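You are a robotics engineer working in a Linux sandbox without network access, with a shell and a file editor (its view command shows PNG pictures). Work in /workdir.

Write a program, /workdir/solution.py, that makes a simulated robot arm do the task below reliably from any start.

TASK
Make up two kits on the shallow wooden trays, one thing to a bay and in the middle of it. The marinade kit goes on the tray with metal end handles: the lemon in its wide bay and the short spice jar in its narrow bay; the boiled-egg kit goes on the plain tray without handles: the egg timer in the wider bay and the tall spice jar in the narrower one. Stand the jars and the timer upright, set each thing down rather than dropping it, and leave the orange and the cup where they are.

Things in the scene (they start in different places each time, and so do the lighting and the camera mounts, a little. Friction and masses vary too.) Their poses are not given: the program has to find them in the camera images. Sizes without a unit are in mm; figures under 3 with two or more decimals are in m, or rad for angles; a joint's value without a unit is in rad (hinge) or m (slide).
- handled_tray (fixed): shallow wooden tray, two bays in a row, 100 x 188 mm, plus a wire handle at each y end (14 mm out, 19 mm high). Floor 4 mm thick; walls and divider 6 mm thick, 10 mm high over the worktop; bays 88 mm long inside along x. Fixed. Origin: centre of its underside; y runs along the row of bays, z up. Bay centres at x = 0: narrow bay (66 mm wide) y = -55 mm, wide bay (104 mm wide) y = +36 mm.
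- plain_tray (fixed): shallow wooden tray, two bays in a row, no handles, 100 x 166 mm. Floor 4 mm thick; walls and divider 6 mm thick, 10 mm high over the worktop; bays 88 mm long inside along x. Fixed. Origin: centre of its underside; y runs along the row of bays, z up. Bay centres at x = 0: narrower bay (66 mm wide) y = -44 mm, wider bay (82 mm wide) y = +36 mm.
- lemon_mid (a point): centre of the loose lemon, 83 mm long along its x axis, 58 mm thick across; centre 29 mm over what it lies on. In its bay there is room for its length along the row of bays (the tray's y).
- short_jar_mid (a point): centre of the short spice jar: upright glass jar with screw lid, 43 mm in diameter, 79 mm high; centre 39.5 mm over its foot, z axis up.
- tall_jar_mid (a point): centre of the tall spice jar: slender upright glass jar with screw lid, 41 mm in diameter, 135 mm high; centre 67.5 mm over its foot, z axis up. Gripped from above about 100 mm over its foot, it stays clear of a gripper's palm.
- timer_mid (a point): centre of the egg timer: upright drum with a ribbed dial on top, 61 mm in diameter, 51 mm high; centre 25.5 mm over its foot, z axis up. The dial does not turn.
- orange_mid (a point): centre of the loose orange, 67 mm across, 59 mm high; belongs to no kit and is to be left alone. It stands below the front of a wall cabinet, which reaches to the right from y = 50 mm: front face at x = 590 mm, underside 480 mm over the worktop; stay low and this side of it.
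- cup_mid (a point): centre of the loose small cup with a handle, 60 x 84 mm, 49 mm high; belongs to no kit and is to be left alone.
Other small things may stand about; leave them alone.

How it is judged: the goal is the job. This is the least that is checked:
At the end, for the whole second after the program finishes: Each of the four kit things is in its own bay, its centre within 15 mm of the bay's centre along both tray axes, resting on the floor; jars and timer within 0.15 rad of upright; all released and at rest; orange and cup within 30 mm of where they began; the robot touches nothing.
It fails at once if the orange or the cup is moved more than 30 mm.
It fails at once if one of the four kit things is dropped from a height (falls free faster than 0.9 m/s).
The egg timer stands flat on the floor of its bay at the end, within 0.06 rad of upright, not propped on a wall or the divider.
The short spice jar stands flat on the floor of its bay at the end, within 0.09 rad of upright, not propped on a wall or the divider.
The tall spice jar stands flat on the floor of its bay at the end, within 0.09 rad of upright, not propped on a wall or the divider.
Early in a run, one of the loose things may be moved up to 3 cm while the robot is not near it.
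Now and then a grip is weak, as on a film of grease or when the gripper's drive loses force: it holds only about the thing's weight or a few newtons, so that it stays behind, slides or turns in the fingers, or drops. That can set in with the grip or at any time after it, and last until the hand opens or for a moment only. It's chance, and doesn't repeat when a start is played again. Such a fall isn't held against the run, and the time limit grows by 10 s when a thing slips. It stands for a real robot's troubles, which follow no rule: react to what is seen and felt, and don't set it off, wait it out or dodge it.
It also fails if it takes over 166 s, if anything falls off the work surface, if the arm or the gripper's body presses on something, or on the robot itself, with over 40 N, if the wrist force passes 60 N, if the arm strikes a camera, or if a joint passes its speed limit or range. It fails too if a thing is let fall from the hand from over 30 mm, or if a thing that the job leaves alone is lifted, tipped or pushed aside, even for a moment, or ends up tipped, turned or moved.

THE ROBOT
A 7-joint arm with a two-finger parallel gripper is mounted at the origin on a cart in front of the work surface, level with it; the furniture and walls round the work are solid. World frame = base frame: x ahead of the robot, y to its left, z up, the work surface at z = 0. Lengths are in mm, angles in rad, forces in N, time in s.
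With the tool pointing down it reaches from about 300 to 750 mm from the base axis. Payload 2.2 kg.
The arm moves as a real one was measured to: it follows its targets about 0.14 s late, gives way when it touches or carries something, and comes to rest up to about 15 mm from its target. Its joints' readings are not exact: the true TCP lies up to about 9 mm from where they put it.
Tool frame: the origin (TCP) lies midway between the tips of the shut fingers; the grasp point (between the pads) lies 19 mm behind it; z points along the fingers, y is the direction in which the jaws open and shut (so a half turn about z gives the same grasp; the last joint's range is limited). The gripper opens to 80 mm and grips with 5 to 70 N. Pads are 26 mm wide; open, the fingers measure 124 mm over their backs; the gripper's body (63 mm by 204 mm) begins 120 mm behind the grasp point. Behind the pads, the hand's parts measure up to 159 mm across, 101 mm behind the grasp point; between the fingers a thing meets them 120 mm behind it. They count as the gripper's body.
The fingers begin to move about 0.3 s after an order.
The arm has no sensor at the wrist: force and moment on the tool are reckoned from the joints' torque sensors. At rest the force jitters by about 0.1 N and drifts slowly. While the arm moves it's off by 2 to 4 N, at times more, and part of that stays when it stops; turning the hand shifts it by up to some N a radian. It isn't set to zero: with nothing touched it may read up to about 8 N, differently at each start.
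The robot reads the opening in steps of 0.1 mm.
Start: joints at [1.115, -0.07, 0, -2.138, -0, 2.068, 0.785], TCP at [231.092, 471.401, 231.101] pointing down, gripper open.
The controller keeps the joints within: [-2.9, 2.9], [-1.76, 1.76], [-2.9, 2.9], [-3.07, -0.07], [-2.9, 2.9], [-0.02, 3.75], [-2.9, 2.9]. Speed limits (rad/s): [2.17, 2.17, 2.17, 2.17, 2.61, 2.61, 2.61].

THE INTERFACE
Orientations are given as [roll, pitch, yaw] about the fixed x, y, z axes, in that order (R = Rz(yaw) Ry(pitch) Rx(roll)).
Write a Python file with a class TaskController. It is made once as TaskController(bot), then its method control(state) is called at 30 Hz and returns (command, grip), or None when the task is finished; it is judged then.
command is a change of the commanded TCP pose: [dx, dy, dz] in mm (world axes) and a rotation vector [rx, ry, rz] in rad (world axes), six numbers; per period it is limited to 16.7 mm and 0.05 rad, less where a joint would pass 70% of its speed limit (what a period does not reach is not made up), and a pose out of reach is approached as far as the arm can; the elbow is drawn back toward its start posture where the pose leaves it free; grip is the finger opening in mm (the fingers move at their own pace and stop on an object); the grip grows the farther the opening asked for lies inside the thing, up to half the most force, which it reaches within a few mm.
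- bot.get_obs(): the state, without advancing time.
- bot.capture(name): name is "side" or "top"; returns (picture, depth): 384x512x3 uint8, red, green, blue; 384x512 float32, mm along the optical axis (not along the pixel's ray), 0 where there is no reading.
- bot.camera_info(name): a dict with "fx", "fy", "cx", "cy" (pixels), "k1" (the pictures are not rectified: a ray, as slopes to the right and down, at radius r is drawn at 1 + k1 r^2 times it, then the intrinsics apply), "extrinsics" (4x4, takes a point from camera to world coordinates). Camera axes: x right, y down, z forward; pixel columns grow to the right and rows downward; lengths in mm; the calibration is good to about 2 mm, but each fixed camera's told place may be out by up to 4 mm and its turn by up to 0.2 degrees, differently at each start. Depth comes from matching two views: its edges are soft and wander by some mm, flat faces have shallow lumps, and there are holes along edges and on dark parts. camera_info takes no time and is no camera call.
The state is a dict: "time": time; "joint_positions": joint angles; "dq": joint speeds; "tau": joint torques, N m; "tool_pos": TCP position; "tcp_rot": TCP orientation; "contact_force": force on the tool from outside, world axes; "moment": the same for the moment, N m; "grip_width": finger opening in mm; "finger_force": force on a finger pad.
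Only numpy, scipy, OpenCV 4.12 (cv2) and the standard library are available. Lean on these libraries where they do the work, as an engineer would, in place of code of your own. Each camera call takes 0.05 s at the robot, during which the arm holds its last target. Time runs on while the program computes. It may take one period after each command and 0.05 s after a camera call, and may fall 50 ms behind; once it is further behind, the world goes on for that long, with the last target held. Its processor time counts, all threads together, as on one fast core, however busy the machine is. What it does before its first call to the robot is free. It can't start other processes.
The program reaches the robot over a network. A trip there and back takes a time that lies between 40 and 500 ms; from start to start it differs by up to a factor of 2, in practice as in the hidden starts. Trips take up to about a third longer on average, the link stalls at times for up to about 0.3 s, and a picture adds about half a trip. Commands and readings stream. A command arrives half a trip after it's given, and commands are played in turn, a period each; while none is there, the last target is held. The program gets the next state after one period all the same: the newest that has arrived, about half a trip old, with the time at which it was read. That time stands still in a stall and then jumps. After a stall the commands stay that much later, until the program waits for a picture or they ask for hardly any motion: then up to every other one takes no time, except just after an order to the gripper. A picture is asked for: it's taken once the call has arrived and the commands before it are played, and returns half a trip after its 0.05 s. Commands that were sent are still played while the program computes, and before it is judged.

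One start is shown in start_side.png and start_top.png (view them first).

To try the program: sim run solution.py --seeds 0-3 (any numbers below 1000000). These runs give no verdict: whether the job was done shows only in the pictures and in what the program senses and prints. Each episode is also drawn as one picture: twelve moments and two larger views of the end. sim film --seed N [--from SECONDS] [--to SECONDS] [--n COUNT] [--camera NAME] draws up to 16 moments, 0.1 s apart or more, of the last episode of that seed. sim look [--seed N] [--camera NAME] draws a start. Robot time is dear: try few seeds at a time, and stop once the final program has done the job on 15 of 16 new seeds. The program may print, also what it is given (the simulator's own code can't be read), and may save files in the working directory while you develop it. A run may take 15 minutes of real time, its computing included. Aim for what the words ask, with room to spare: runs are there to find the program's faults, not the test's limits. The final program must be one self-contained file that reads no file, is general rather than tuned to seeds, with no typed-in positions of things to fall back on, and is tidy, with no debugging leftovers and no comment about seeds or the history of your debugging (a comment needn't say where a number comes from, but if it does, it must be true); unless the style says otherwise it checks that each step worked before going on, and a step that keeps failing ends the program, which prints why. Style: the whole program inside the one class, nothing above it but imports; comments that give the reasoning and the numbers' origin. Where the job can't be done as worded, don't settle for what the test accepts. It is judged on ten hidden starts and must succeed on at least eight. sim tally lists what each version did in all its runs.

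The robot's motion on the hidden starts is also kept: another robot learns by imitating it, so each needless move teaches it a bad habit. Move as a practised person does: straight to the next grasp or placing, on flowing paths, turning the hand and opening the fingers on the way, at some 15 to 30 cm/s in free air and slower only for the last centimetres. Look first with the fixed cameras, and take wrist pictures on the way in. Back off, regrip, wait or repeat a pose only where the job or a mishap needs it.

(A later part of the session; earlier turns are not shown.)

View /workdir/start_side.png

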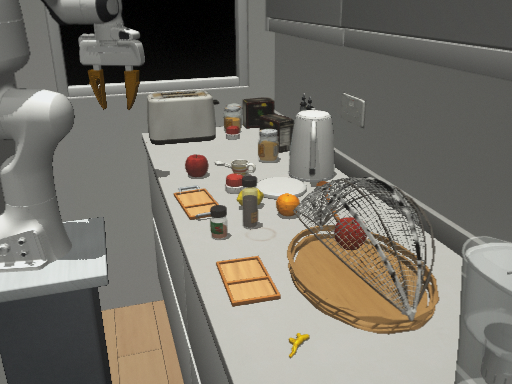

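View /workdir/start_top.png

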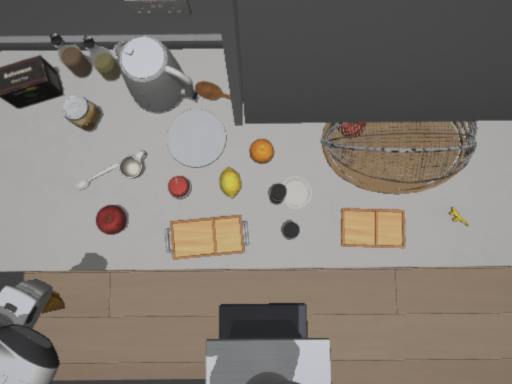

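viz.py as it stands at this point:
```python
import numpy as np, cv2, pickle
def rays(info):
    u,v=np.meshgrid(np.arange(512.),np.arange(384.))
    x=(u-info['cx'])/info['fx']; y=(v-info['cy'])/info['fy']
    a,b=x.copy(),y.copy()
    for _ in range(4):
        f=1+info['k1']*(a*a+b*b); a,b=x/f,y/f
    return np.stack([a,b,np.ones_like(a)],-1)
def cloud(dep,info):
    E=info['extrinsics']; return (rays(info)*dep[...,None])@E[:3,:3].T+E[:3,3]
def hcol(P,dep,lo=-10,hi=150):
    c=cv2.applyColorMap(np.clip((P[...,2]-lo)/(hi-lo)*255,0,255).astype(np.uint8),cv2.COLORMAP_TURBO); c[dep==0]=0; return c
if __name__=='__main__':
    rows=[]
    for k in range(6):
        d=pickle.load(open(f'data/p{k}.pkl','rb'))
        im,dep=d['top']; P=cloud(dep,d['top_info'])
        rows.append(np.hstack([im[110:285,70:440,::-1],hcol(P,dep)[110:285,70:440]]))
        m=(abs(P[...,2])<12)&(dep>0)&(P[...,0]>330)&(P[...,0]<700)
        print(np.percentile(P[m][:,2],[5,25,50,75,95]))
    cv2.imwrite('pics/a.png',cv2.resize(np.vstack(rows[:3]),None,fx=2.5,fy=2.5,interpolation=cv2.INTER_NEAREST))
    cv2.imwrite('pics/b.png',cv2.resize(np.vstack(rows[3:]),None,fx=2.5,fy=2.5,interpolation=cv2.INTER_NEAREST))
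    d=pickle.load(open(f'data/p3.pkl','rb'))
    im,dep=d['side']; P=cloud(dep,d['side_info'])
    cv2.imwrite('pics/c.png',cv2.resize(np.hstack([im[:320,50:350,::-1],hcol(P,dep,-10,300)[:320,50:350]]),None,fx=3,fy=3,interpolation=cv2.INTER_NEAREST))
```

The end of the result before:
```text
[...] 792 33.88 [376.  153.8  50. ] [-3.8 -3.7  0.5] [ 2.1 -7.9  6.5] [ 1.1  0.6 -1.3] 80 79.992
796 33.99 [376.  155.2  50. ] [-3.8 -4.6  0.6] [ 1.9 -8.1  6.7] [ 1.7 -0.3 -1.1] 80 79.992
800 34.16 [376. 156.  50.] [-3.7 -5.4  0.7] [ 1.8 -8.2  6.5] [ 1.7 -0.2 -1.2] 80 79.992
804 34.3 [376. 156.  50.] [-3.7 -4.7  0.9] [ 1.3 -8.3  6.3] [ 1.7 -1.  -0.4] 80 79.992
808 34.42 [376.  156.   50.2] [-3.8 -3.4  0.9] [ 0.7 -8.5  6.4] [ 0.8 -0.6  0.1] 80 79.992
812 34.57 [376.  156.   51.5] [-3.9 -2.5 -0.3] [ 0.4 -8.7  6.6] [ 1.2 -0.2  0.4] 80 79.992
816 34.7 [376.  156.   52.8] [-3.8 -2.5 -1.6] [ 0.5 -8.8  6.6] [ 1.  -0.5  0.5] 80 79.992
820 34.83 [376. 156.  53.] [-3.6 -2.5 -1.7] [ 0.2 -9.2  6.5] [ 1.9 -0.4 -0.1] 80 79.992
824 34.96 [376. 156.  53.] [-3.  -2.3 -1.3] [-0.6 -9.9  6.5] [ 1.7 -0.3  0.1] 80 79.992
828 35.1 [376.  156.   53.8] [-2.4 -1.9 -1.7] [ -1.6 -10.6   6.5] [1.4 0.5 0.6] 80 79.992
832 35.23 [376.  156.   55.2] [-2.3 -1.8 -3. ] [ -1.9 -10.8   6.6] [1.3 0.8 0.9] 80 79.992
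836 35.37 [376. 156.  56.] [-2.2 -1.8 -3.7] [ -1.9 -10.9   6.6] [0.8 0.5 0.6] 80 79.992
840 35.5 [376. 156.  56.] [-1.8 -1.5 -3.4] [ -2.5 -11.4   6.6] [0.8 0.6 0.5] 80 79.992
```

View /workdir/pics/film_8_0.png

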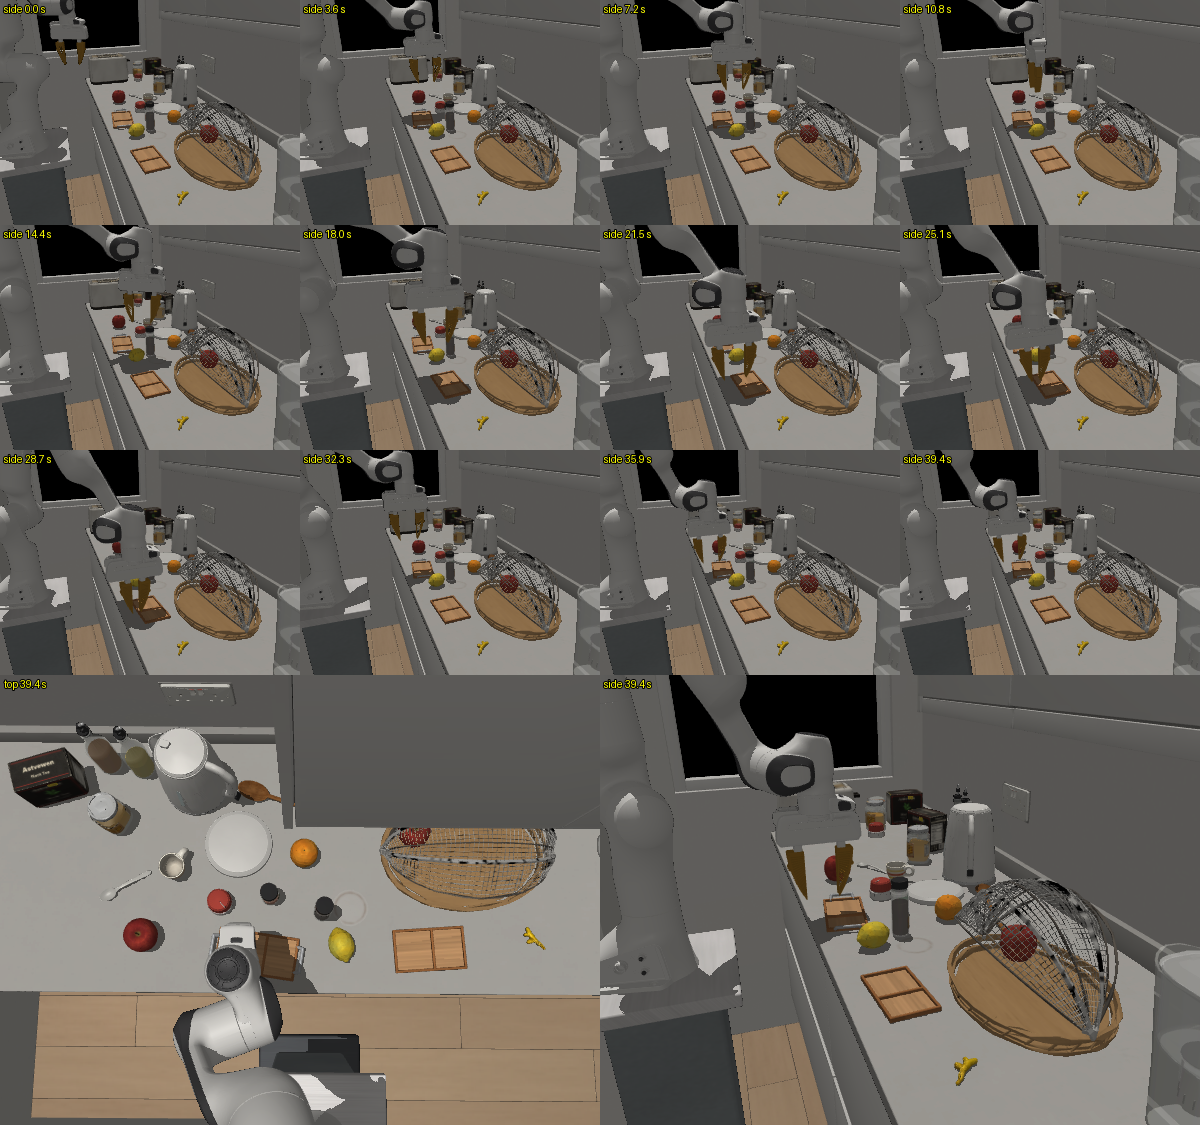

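```bash
cd /workdir; cat >> viz.py <<'E'
def proj(X,info):
    E=info['extrinsics']; c=(np.atleast_2d(X)-E[:3,3])@E[:3,:3]; a=c[:,:2]/c[:,2:]; a=a*(1+info['k1']*(a*a).sum(1,keepdims=True))
    return a*[info['fx'],info['fy']]+[info['cx'],info['cy']]
E
cat > an2.py <<'E'
from viz import *
import glob
from scipy.spatial.transform import Rotation as R
np.set_printoptions(precision=1,suppress=True,linewidth=170)
d=pickle.load(open(glob.glob('data/m0*')[0],'rb'))
for cam,idx in(('top',1),('side',2)):
  tiles=[]
  for p in d['pics'][1:]:
    st=p[3]; Rm=R.from_euler('xyz',st['tcp_rot']).as_matrix(); t=st['tool_pos']; w=st['grip_width']/2
    pts=np.array([[0,w,0],[0,-w,0],[31,102,-139],[-31,102,-139],[31,-102,-139],[-31,-102,-139]])@Rm.T+t
    uv=proj(pts,d['info'][cam]); c=proj(t+[0,0,80],d['info'][cam])[0].astype(int)
    im=cv2.copyMakeBorder(p[idx][0][...,::-1],100,100,100,100,0); H=60 if cam=='side' else 75; S=360/(2*H)
    tl=cv2.resize(im[c[1]+100-H:c[1]+100+H,c[0]+100-H:c[0]+100+H],(360,360),interpolation=cv2.INTER_CUBIC)
    for q in uv: cv2.circle(tl,tuple(((q-c+H+.5)*S).astype(int)),2,(0,255,0),-1)
    tiles.append(tl)
  cv2.imwrite(f'pics/{cam}.png',np.vstack([np.hstack(tiles[:5]),np.hstack(tiles[5:10])]))
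# finger cloud in the tool frame
tiles=[]
for p in d['pics'][1:]:
    st=p[3]; Rm=R.from_euler('xyz',st['tcp_rot']).as_matrix(); t=st['tool_pos']
    tl=np.zeros((600,360,3),np.uint8)
    for cam,idx in(('top',1),('side',2)):
        P=cloud(p[idx][1],d['info'][cam]); L=(P-t)@Rm; m=(abs(L[...,0])<90)&(abs(L[...,1])<120)&(L[...,2]<10)&(L[...,2]>-280)&(p[idx][1]>0)
        for l,c in zip(L[m],p[idx][0][m]):
            c=tuple(int(x) for x in c[::-1]) if cam=='side' else (255,100,0)
            cv2.circle(tl,(int(180+l[1]*1.4),int(400+l[2]*1.4)),1,c,-1)
            if l[2]>-100 : cv2.circle(tl,(int(180+l[1]*2),int(510+l[0]*2)),1,c,-1)
    cv2.line(tl,(180,0),(180,600),(0,255,0)); cv2.line(tl,(0,510),(360,510),(0,255,0));cv2.line(tl,(0,400),(360,400),(0,255,0))
    tiles.append(tl)
cv2.imwrite(f'pics/c.png',np.vstack([np.hstack(tiles[:5]),np.hstack(tiles[5:10])]))
E
python3 an2.py
```

View /workdir/pics/side.png

View /workdir/pics/top.png

View /workdir/pics/c.png

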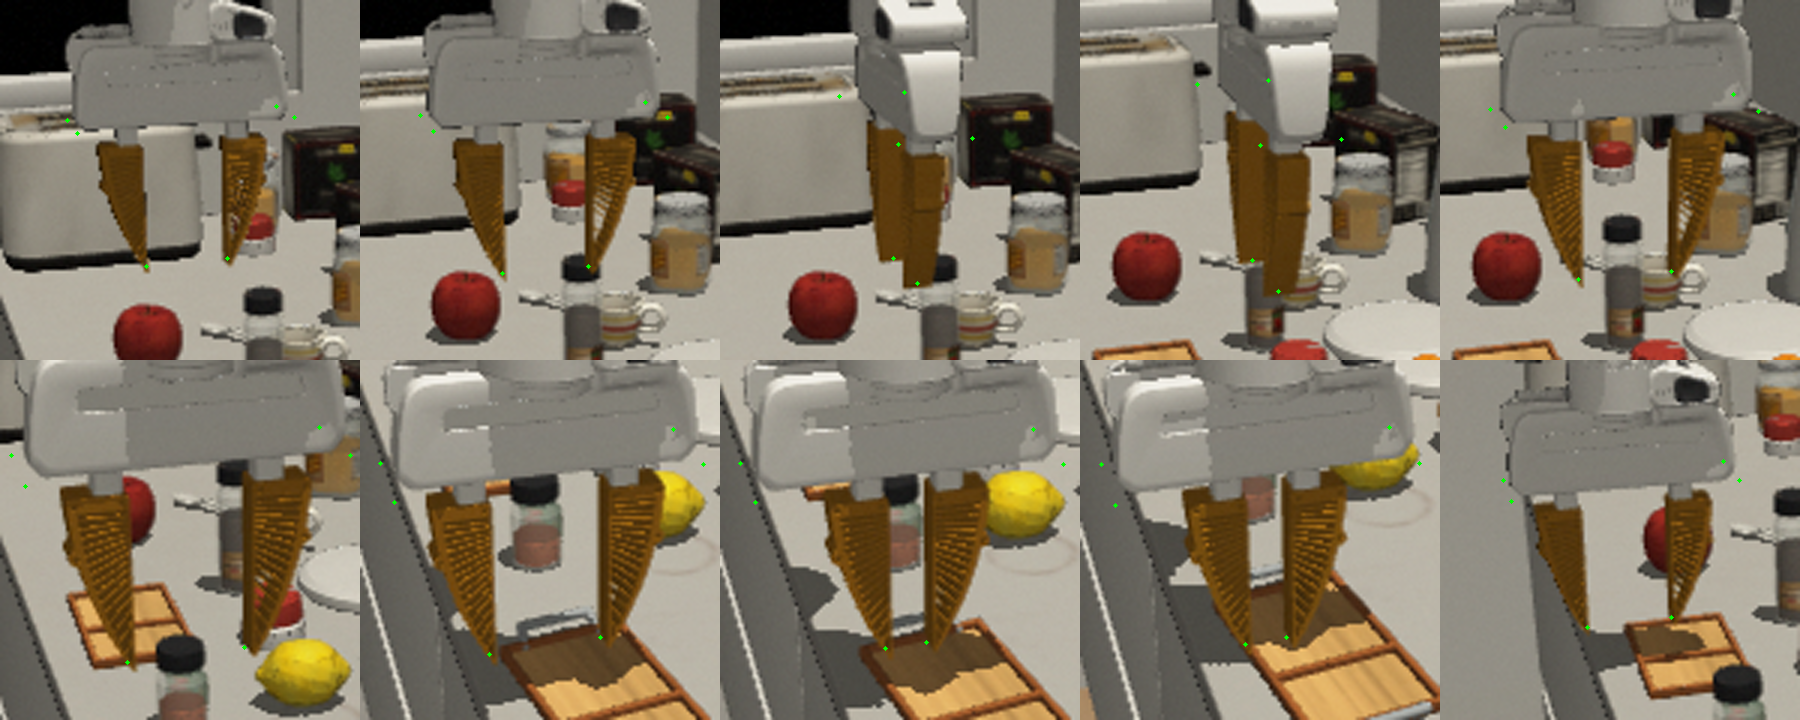

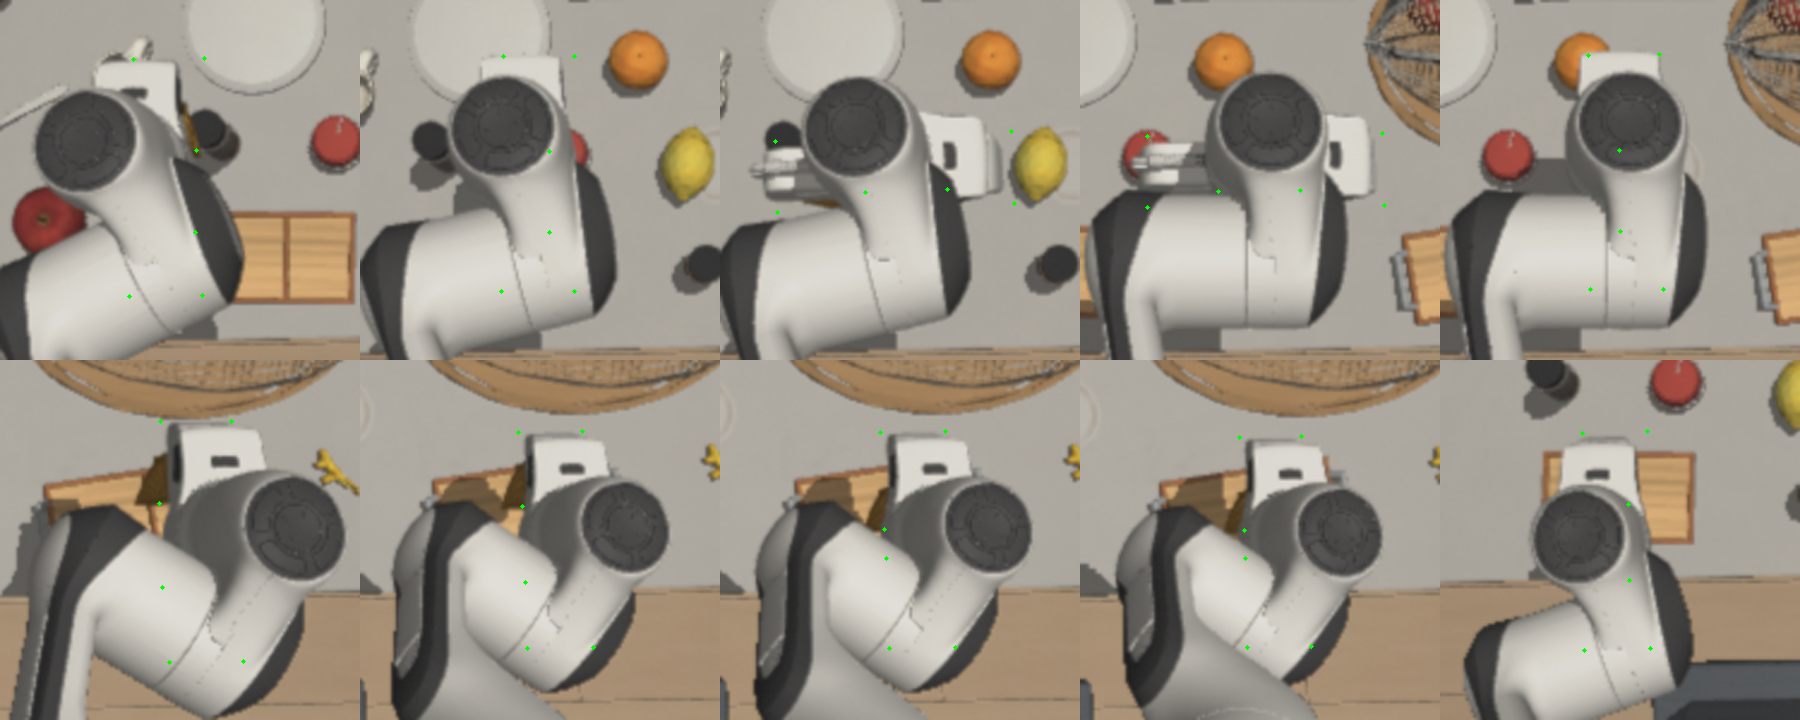

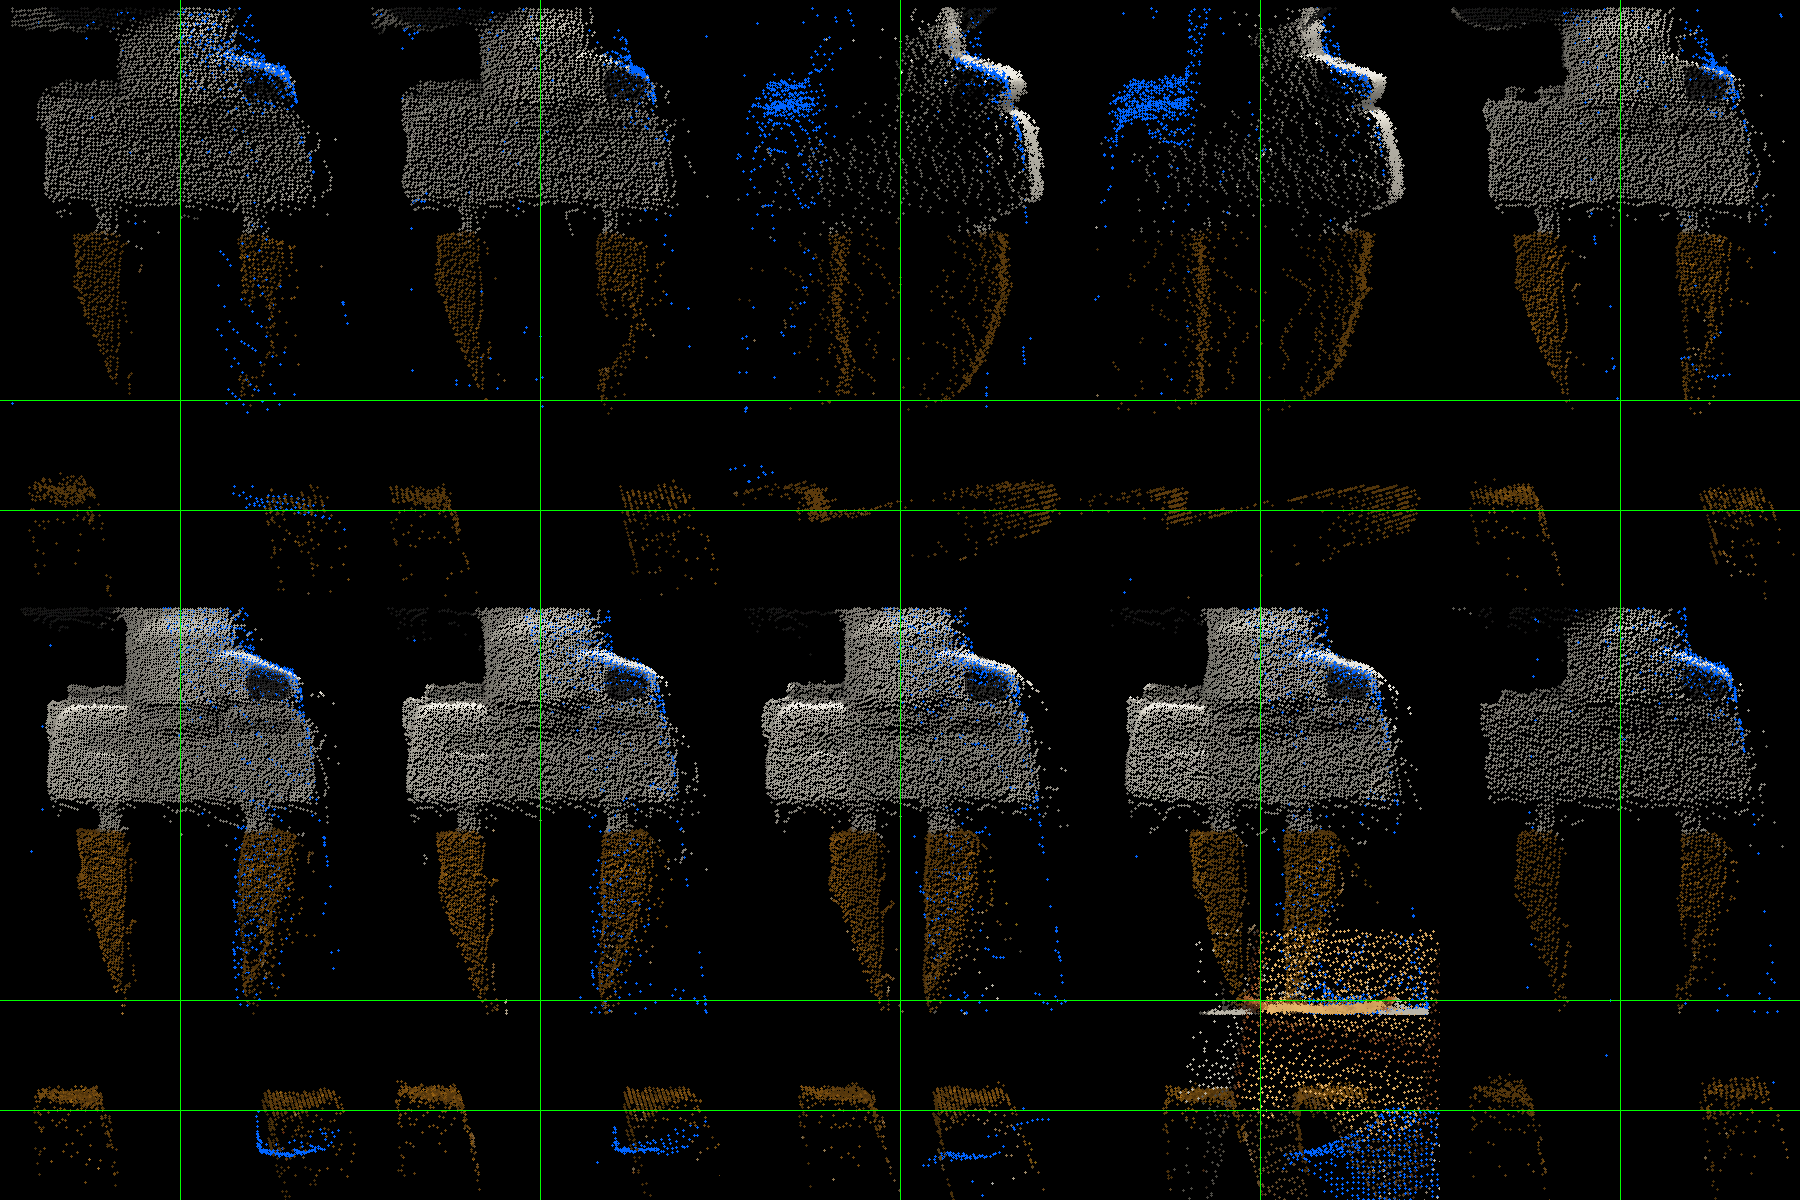

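```bash
cd /workdir; cat > an3.py <<'E'
from viz import *
import glob
from scipy.spatial.transform import Rotation as R
from scipy import ndimage as ni, optimize as op
np.set_printoptions(precision=1,suppress=True,linewidth=170)
def onplane(uv,z,info):
    E=info['extrinsics']; a=(np.atleast_2d(uv)-[info['cx'],info['cy']])/[info['fx'],info['fy']]; a=a/(1+info['k1']*(a*a).sum(1,keepdims=True))
    r=np.c_[a,np.ones(len(a))]@E[:3,:3].T; return E[:3,3]+r*((z-E[2,3])/r[:,2])[:,None]
def cap(im,dep,info,st):
    Rm=R.from_euler('xyz',st['tcp_rot']).as_matrix(); t=st['tool_pos']
    P=cloud(dep,info); L=(P-t)@Rm
    m=(np.hypot(L[...,0],L[...,1])<25)&(L[...,2]<-300)&(dep>0); h=np.median(L[m][:,2])
    H=397
    g=im.astype(np.float32).mean(2)
    c=t-Rm[:,2]*H
    an=np.linspace(0,2*np.pi,72,endpoint=False); rs=np.arange(20,55,.5)
    for it in range(3):
        pts=c+(rs[None,:,None]*(np.cos(an)[:,None]*Rm[:,0]+np.sin(an)[:,None]*Rm[:,1])[:,None,:])
        uv=proj(pts.reshape(-1,3),info); pr=ni.map_coordinates(g,uv[:,::-1].T,order=1).reshape(72,-1)
        gr=ni.gaussian_filter1d(pr,2,axis=1,order=1); r=rs[gr.argmax(1)]
        A=np.c_[np.cos(an),np.sin(an),np.ones(72)]
        s=op.least_squares(lambda x:A@x-r,[0,0,np.median(r)],loss='cauchy',f_scale=.7)
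        c=c+s.x[0]*Rm[:,0]+s.x[1]*Rm[:,1]
    return h,s.x[2],np.mean(abs(s.fun)<1.5),c-(t-Rm[:,2]*H)
def fingers(im,dep,info,st):
    Rm=R.from_euler('xyz',st['tcp_rot']).as_matrix(); t=st['tool_pos']; w=st['grip_width']/2
    hsv=cv2.cvtColor(im,cv2.COLOR_RGB2HSV); f=((hsv[...,0]>12)&(hsv[...,0]<24)&(hsv[...,1]>170)&(hsv[...,2]<170)).astype(np.float32)
    f=cv2.morphologyEx(f,cv2.MORPH_CLOSE,np.ones((3,3)))
    prof=[(0,0),(2,0),(22,-45),(34,-88),(34,-120),(0,-120)]
    best=[]
    M=np.zeros((384*4,512*4),np.uint8)
    for s in(1,-1):
        v=np.array([[x,s*(w+y),z] for x in(-13,13) for y,z in prof])@Rm.T+t
        cv2.fillConvexPoly(M,cv2.convexHull(np.round((proj(v,info)+.5)*4-.5).astype(np.int32)),1)
    x,y,ww,hh=cv2.boundingRect(M); F=cv2.resize(f,None,fx=4,fy=4)
    T=M[y-8:y+hh+8,x-8:x+ww+8].astype(np.float32)
    sc=cv2.matchTemplate(F[y-32:y+hh+32,x-32:x+ww+32],T,cv2.TM_CCOEFF_NORMED); _,mx,_,loc=cv2.minMaxLoc(sc)
    z=((t-info['extrinsics'][:3,3])@info['extrinsics'][:3,2])
    P=cloud(dep,info); L=(P-t)@Rm
    m=(abs(L[...,1])<60)&(abs(L[...,2]+170)<20)&(abs(L[...,0])<60)&(dep>0)
    return (np.array(loc)-24)/4*z/info['fx'],mx,np.median(L[m][:,0])
def trays(im,dep,info):
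    hsv=cv2.cvtColor(im,cv2.COLOR_RGB2HSV); P=cloud(dep,info)
    m=((hsv[...,0]>5)&(hsv[...,0]<32)&(hsv[...,1]>70)&(abs(P[...,2])<25)|(dep==0)&(hsv[...,1]>70)).astype(np.uint8)
    m=cv2.morphologyEx(m,cv2.MORPH_OPEN,np.ones((3,3)))
    n,lab=cv2.connectedComponents(m); out=[]
    for k in range(1,n):
        v,u=np.nonzero(lab==k)
        if len(u)<500: continue
        X=onplane(np.c_[u,v],5,info); r=cv2.minAreaRect(X[:,:2].astype(np.float32))
        if 90<min(r[1])<120: out.append(np.r_[r[0],sorted(r[1])])
    return sorted(out,key=lambda a:a[1])
if __name__=='__main__':
  for f in sorted(glob.glob('data/m*')):
    d=pickle.load(open(f,'rb')); I=d['info']
    p=d['pics'][0]; print(trays(*p[1],I['top']),trays(*p[2],I['side']))
    for p in d['pics'][1:]:
        print(p[3]['tool_pos'],'cap %.1f %.1f %.2f'%cap(*p[1],I['top'],p[3])[:3],cap(*p[1],I['top'],p[3])[3],'fing',*fingers(*p[2],I['side'],p[3]),p[3]['contact_force'])
E
python3 an3.py
```

```text
[array([ 413.4, -278.4,   99.6,  189.5]), array([415.9, 163.7,  99.4, 165.2])] [array([ 418.6, -286.1,  104.8,  200.1]), array([422.1, 153.8, 103.5, 186. ])]
[474.7 226.9 168.4] cap -386.2 32.4 0.92 [-5.1  2.5 -0. ] fing [-0.7  5.1] 0.9027870297431946 -15.884619477672302 [ 1.3  2.  -1.2]
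[483.8 103.7 165.4] cap -385.1 32.7 0.99 [-4.7  5.   0.1] fing [-0.7  4.1] 0.875345766544342 -15.668079930550146 [ 0.6 -0.1  0.2]
[484.6  99.2 165.8] cap -385.3 32.7 0.92 [-4.6  4.5  0. ] fing [0.  2.7] 0.9242309331893921 -14.07349168550761 [-6.7 -1.5  0.3]
[485.1 -17.8 164.7] cap -384.9 32.6 0.90 [-4.4  7.1  0.1] fing [0.6 3.1] 0.9040758609771729 -14.382067878072466 [-5.6 -4.  -1.1]
[485.1 -18.1 164.7] cap -385.4 32.8 0.86 [-4.1  6.8  0.1] fing [0.6 3.7] 0.8842702507972717 -14.106979781738948 [ 1.6  0.6 -1.4]
[ 378.8 -265.2  166.6] cap -384.7 32.5 0.86 [-0.9 10.9  0. ] fing [3. 4.] 0.9088448286056519 -14.589088058901517 [1.3 0.1 0.1]
[ 377.4 -267.3   44.9] cap -385.7 32.5 0.90 [-1.7 10.6 -0. ] fing [2.1 2.6] 0.8884719610214233 -15.603854453139403 [ 0.8 -0.6 -1.1]
[ 377.8 -266.6   44.6] cap -385.3 32.5 0.89 [-1.6 10.6  0. ] fing [2.1 3.7] 0.8617244362831116 -15.2844054745149 [ 1.3 -0.6 -0.5]
[ 380.2 -268.6    9.5] cap -385.0 32.7 0.86 [-1.8 10.4 -0.1] fing [2.7 4.8] 0.8558564186096191 -15.936024460027236 [-1.3  4.4 17.4]
[366.9 148.4  46.7] cap -385.6 33.0 0.78 [-3.4  3.7  0.1] fing [0.  5.6] 0.8960553407669067 -17.051154907620763 [ 0.6  0.1 -0.6]
[array([ 435.6, -263.8,   99.1,  165.9]), array([423.5, 138.5,  99.3, 187.9])] [array([ 591.3, -432.2,  118.1,  299.9]), array([ 431.9, -264. ,  103.4,  179.7]), array([419.6, 139.6, 100.1, 206.9])]
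[474.7 226.9 168.4] cap -388.2 32.4 0.89 [ 0.2  0.1 -0. ] fing [-5.1  4.4] 0.9026742577552795 -15.971929524120451 [-4.2  1.6 -2.2]
[483.8 103.7 165.4] cap -388.5 33.0 0.89 [ 0.8  2.2 -0. ] fing [-4.1  2.7] 0.8449437618255615 -16.746292020037135 [-2.2  1.8 -2.8]
[484.6  99.2 165.8] cap -388.4 32.9 0.96 [ 0.6  1.8 -0. ] fing [-4.1  2. ] 0.9208309054374695 -18.745924420365117 [ 7.6 -5.4 -1.7]
[485.1 -17.7 164.7] cap -388.5 32.8 0.89 [ 0.9  4.1 -0. ] fing [-3.1  1.9] 0.8975911736488342 -19.055630211744475 [ 8.8 -5.  -3.3]
[485.1 -18.1 164.7] cap -388.2 33.0 0.96 [ 1.   3.7 -0. ] fing [-3.7  3.1] 0.8786526918411255 -15.023613135578326 [-3.7  1.2 -2.3]
[ 378.8 -265.2  166.6] cap -388.1 32.7 0.93 [ 3.3  7.1 -0. ] fing [-0.5  3. ] 0.9032591581344604 -14.111937330512697 [-2.2  1.  -2.9]
[ 377.3 -267.2   44.6] cap -389.1 32.8 0.94 [ 2.9  6.6 -0.1] fing [-2.1  2.1] 0.8996825814247131 -14.132076916080232 [-3.1  2.2 -1.5]
[ 377.8 -266.6   44.5] cap -389.2 32.7 0.94 [ 2.9  6.7 -0.1] fing [-1.6  2.6] 0.8653554320335388 -14.116646574841754 [-3.4  1.7 -1.9]
[ 380.7 -268.8    7.1] cap -388.9 32.9 0.96 [ 3.   6.2 -0.1] fing [-1.6  2.6] 0.8747463822364807 -13.801664341718055 [-9.5  5.3 18.6]
[366.9 148.4  46.7] cap -389.6 33.1 0.82 [ 1.7  1.1 -0. ] fing [-4.2  4.2] 0.9021892547607422 -17.795260200906668 [-3.3  1.4 -2.2]
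```

```bash
cd /workdir; cat > an4.py <<'E'
from an3 import *
tiles=[]
for k in range(6):
    d=pickle.load(open(f'data/p{k}.pkl','rb')); im,dep=d['top']; I=d['top_info']; P=cloud(dep,I); hsv=cv2.cvtColor(im,cv2.COLOR_RGB2HSV)
    z0=np.median(P[(abs(P[...,2])<12)&(dep>0)][:,2]); h=cv2.medianBlur((P[...,2]-z0).astype(np.float32),3)
    m=((h>28)&(h<200)&(P[...,0]>300)&(P[...,0]<680)&(dep>0)).astype(np.uint8)
    n,lab=cv2.connectedComponents(m); print(k,z0)
    for j in range(1,n):
        q=lab==j
        if 150<q.sum()<900:
            top=np.percentile(h[q],80); t=q&(h>top-8)
            print('  ',np.median(P[t],0),q.sum(),t.sum(),round(top),np.percentile(hsv[t],[10,50,90],axis=0).T.ravel().astype(int))
    print('  ',trays(im,dep,I))
for f in sorted(glob.glob('data/m*'))[:1]:
    d=pickle.load(open(f,'rb'))
    for p in d['pics']: print(np.round(p[3]['joint_positions'],2).tolist(),p[3]['tool_pos'])
    T=[]
    for i in (1,2,5,7,10):
        p=d['pics'][i]; T.append(np.hstack([p[1][0][100:,60:450,::-1]]))
    d=pickle.load(open(f'data/p1.pkl','rb')); T.append(cv2.resize(d['side'][0][165:236,200:297,::-1],(390,284),interpolation=cv2.INTER_CUBIC))
    cv2.imwrite('pics/a.png',cv2.resize(np.vstack([np.hstack(T[:3]),np.hstack(T[3:])]),None,fx=1.5,fy=1.5))
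E
python3 an4.py
```

View /workdir/pics/a.png

```text
0 -1.3802205985901992
   [ 616.3 -464.9  149.6] 510 139 144 [ 15  16  23   8  13  62  74 107 129]
   [ 633.6 -203.   112.4] 634 179 97 [  5  15  20   9  22 114  94 125 150]
   [ 608.1 -321.   176.7] 363 117 182 [ 15  17  23   8  13  54  79 131 153]
   [644.2  18.1  53.8] 422 277 57 [ 14  15  16 175 180 183 148 198 218]
   [627.7 340.9  37.4] 177 120 41 [ 17  20  25  12  18  27  74 139 210]
   [ 586.1 -421.7   75.3] 188 55 72 [ 15  16  16  49  78  98 125 142 154]
   [549.   97.5  48.1] 332 251 51 [  2   3   3 145 152 154 123 163 180]
   [537.2 -23.2  50.4] 441 286 54 [ 24  25  27 146 157 166 138 195 220]
   [553.5 230.9  77.2] 265 178 80 [  0 120 150   0   5   9  52  55  72]
   [462.3 399.4  63.8] 657 442 67 [  0   1   3 148 157 161  90 126 144]
   [438.  -64.1 130.2] 269 157 133 [  0 120 150   0   5   9  53  54  58]
   [array([ 429.3, -270.4,   99. ,  166.4]), array([419.3, 140.9,  99.5, 190.1])]
1 2.9737389061457407
   [ 616.7 -489.3  148.4] 217 60 140 [  0  12 165   2   4  32  74 107 127]
   [639.7  20.9  58.5] 413 251 57 [ 14  15  16 175 179 181 175 194 219]
   [ 582.6 -424.1   80. ] 168 72 76 [ 14  15  16  44  76  93 120 138 149]
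   [562.  208.1 135.7] 321 168 133 [105 120 150   5   9  14  53  55  62]
   [ 550.9 -326.7   79.4] 253 64 71 [ 14  15  16  50  72  95 101 120 151]
   [544.2  98.8  80. ] 242 152 78 [ 18 120 135   5  10  18  54  56  58]
   [ 531.9 -403.9   36.6] 202 202 34 [ 15  15  16  73 100 103 129 145 151]
   [530.5 -19.2  51.5] 347 268 50 [  2   2   2 126 149 150 135 164 178]
   [459.5 392.2  65.2] 642 438 64 [  0   1   2 147 152 157  97 120 139]
   [420.2 -72.8  59. ] 477 279 58 [ 24  25  26 146 156 163 161 188 213]
   [array([ 409. , -286.7,   99.2,  187.7]), array([413.2, 133.8,  99.1, 164.8])]
2 -0.5850130725496001
   [ 601.  -361.8  178.5] 825 176 167 [ 15  18  21  18  23  81  85 117 152]
   [ 644.5 -194.6   97.7] 897 253 94 [  5  16  20  18  53 136  80 109 131]
   [ 661.1 -416.9  106.6] 221 49 94 [ 15  16  16  61  86 103 105 136 152]
   [ 654.9 -273.7   84.2] 170 55 83 [ 16  16  16  77  94 105 107 136 148]
   [639.1  14.1  53.7] 435 298 56 [ 14  15  15 178 182 184 166 195 216]
   [632.8 327.1  38. ] 208 141 41 [ 19  21  23  25  29  35 100 144 210]
   [539.  223.1 133.2] 322 148 134 [ 0  0 69  0  5 10 50 52 53]
   [532.8 -20.1  52.1] 481 295 54 [ 23  24  25 151 160 167 157 192 211]
   [536.   95.9  46.2] 336 261 48 [  3   3   3 149 155 156 130 161 166]
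   [455.9 403.1  62.6] 688 485 65 [  1   2   3 152 159 163 103 121 136]
   [413.4 -55.4  75.7] 205 138 77 [ 0  0 30  5  5 12 52 53 60]
   [array([ 413.4, -278.4,   99.6,  189.5]), array([415.9, 163.7,  99.4, 165.2])]
3 0.7095388491054564
   [653.4  28.   54.5] 428 300 55 [ 14  15  16 174 178 181 160 192 215]
   [643.  330.8  39.2] 178 143 41 [ 18  21  23  12  19  24  89 111 195]
   [ 607.9 -317.7   51.6] 156 76 53 [ 15  16  16  71  96 102 141 150 153]
   [ 581.9 -285.    44.4] 229 92 44 [ 16  16  16  76  91 100 142 151 156]
   [543.2 219.5  50.1] 363 271 51 [  2   2   3 121 149 151 115 162 170]
   [545.5  92.2  76.8] 247 142 77 [  0 120 135   5   5   9  54  55  56]
   [520.4 -13.9 132.8] 295 158 133 [ 26 120 150   4   5   9  54  55  57]
   [462.1 398.1  65.8] 662 415 66 [  0   1   3 147 153 158 104 123 140]
   [441.7 -55.4  54.1] 470 284 56 [ 24  25  26 146 155 163 167 190 213]
   [array([ 435.6, -263.8,   99.1,  165.9]), array([423.5, 138.5,  99.3, 187.9])]
4 -2.8098691180233573
   [ 642.1 -208.9  104.1] 870 254 99 [  4  15  17  14  37 130  83 110 140]
   [629.4  24.3  52.2] 401 259 57 [ 15  18  22 166 175 182 183 194 195]
   [636.4 311.5  33.1] 194 168 38 [ 15  19 112   4  15  33  94 129 201]
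   [ 577.7 -320.4   56. ] 406 135 58 [ 15  16  16  57  81  92 118 137 142]
   [539.3 227.4  50.1] 452 267 54 [ 24  29  31 142 152 164 183 195 199]
   [541.7 103.6  71.5] 224 144 75 [  0 150 165   4   4  10  58  60  61]
   [538.4 -10.8  44.9] 324 246 49 [  2   3   3 145 155 157 148 188 193]
   [459.4 395.7  61. ] 656 450 65 [  1   2   3 156 161 165 111 138 159]
   [440.7 -60.  129.9] 256 175 135 [  0 120 165   4   4  11  57  59  70]
   [array([ 405.7, -283.9,   99.3,  187.8]), array([422. , 154.4,  98.8, 165. ])]
5 -1.2277756939702158
   [ 599.1 -412.5  169.3] 556 132 165 [ 15  18 105   2   5  56  88 120 153]
   [ 627.3 -209.4  116. ] 883 236 106 [  4  15  30   3  22 127  91 124 149]
   [ 600.4 -318.   162.2] 866 209 86 [ 15  17 110   2  11  82  87 133 159]
   [633.3  26.   53. ] 453 307 56 [ 15  17  22 165 173 180 180 199 200]
   [630.6 343.5  35.2] 185 158 38 [ 19  25 107   2  10  24  87 137 201]
   [558.3 222.6  51.8] 455 274 54 [ 25  29  31 139 151 163 185 201 204]
   [549.2  91.7  76.2] 232 153 79 [  0 120 135   4   4   9  60  61  63]
   [532.7  -7.1 132. ] 293 158 134 [  0 120 120   0   4   9  60  61  66]
   [456.5 397.3  63.2] 717 487 66 [  0   1   2 152 158 162 111 139 159]
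   [426.2 -53.4  48.5] 344 261 51 [  2   3   3 140 153 155 168 192 198]
   [array([ 421. , -282.9,   98.8,  165.8]), array([420.5, 146.5,  98.8, 186.6])]
[1.12, -0.07, -0.0, -2.14, -0.0, 2.07, 0.78] [231.5 471.4 230.9]
[0.68, 0.01, -0.23, -2.22, -0.01, 2.22, -0.32] [474.7 226.9 168.4]
[0.44, -0.07, -0.23, -2.31, -0.02, 2.23, -0.55] [483.8 103.7 165.4]
[0.26, -0.07, -0.05, -2.31, -0.02, 2.23, 0.98] [484.6  99.2 165.8]
[0.1, -0.1, -0.13, -2.34, -0.02, 2.23, 0.77] [485.1 -17.8 164.7]
[0.07, -0.1, -0.11, -2.34, -0.02, 2.23, -0.8] [485.1 -18.1 164.7]
[-0.36, -0.18, -0.25, -2.43, -0.06, 2.25, -1.34] [ 378.8 -265.2  166.6]
[-0.44, 0.08, -0.16, -2.51, -0.0, 2.58, -1.39] [ 377.4 -267.3   44.9]
[-0.49, 0.08, -0.11, -2.51, -0.0, 2.58, -1.39] [ 377.8 -266.6   44.6]
[-0.56, 0.17, -0.05, -2.52, -0.0, 2.68, -1.39] [ 380.2 -268.6    9.5]
[0.11, -0.1, 0.27, -2.73, 0.08, 2.62, -0.47] [366.9 148.4  46.7]
```

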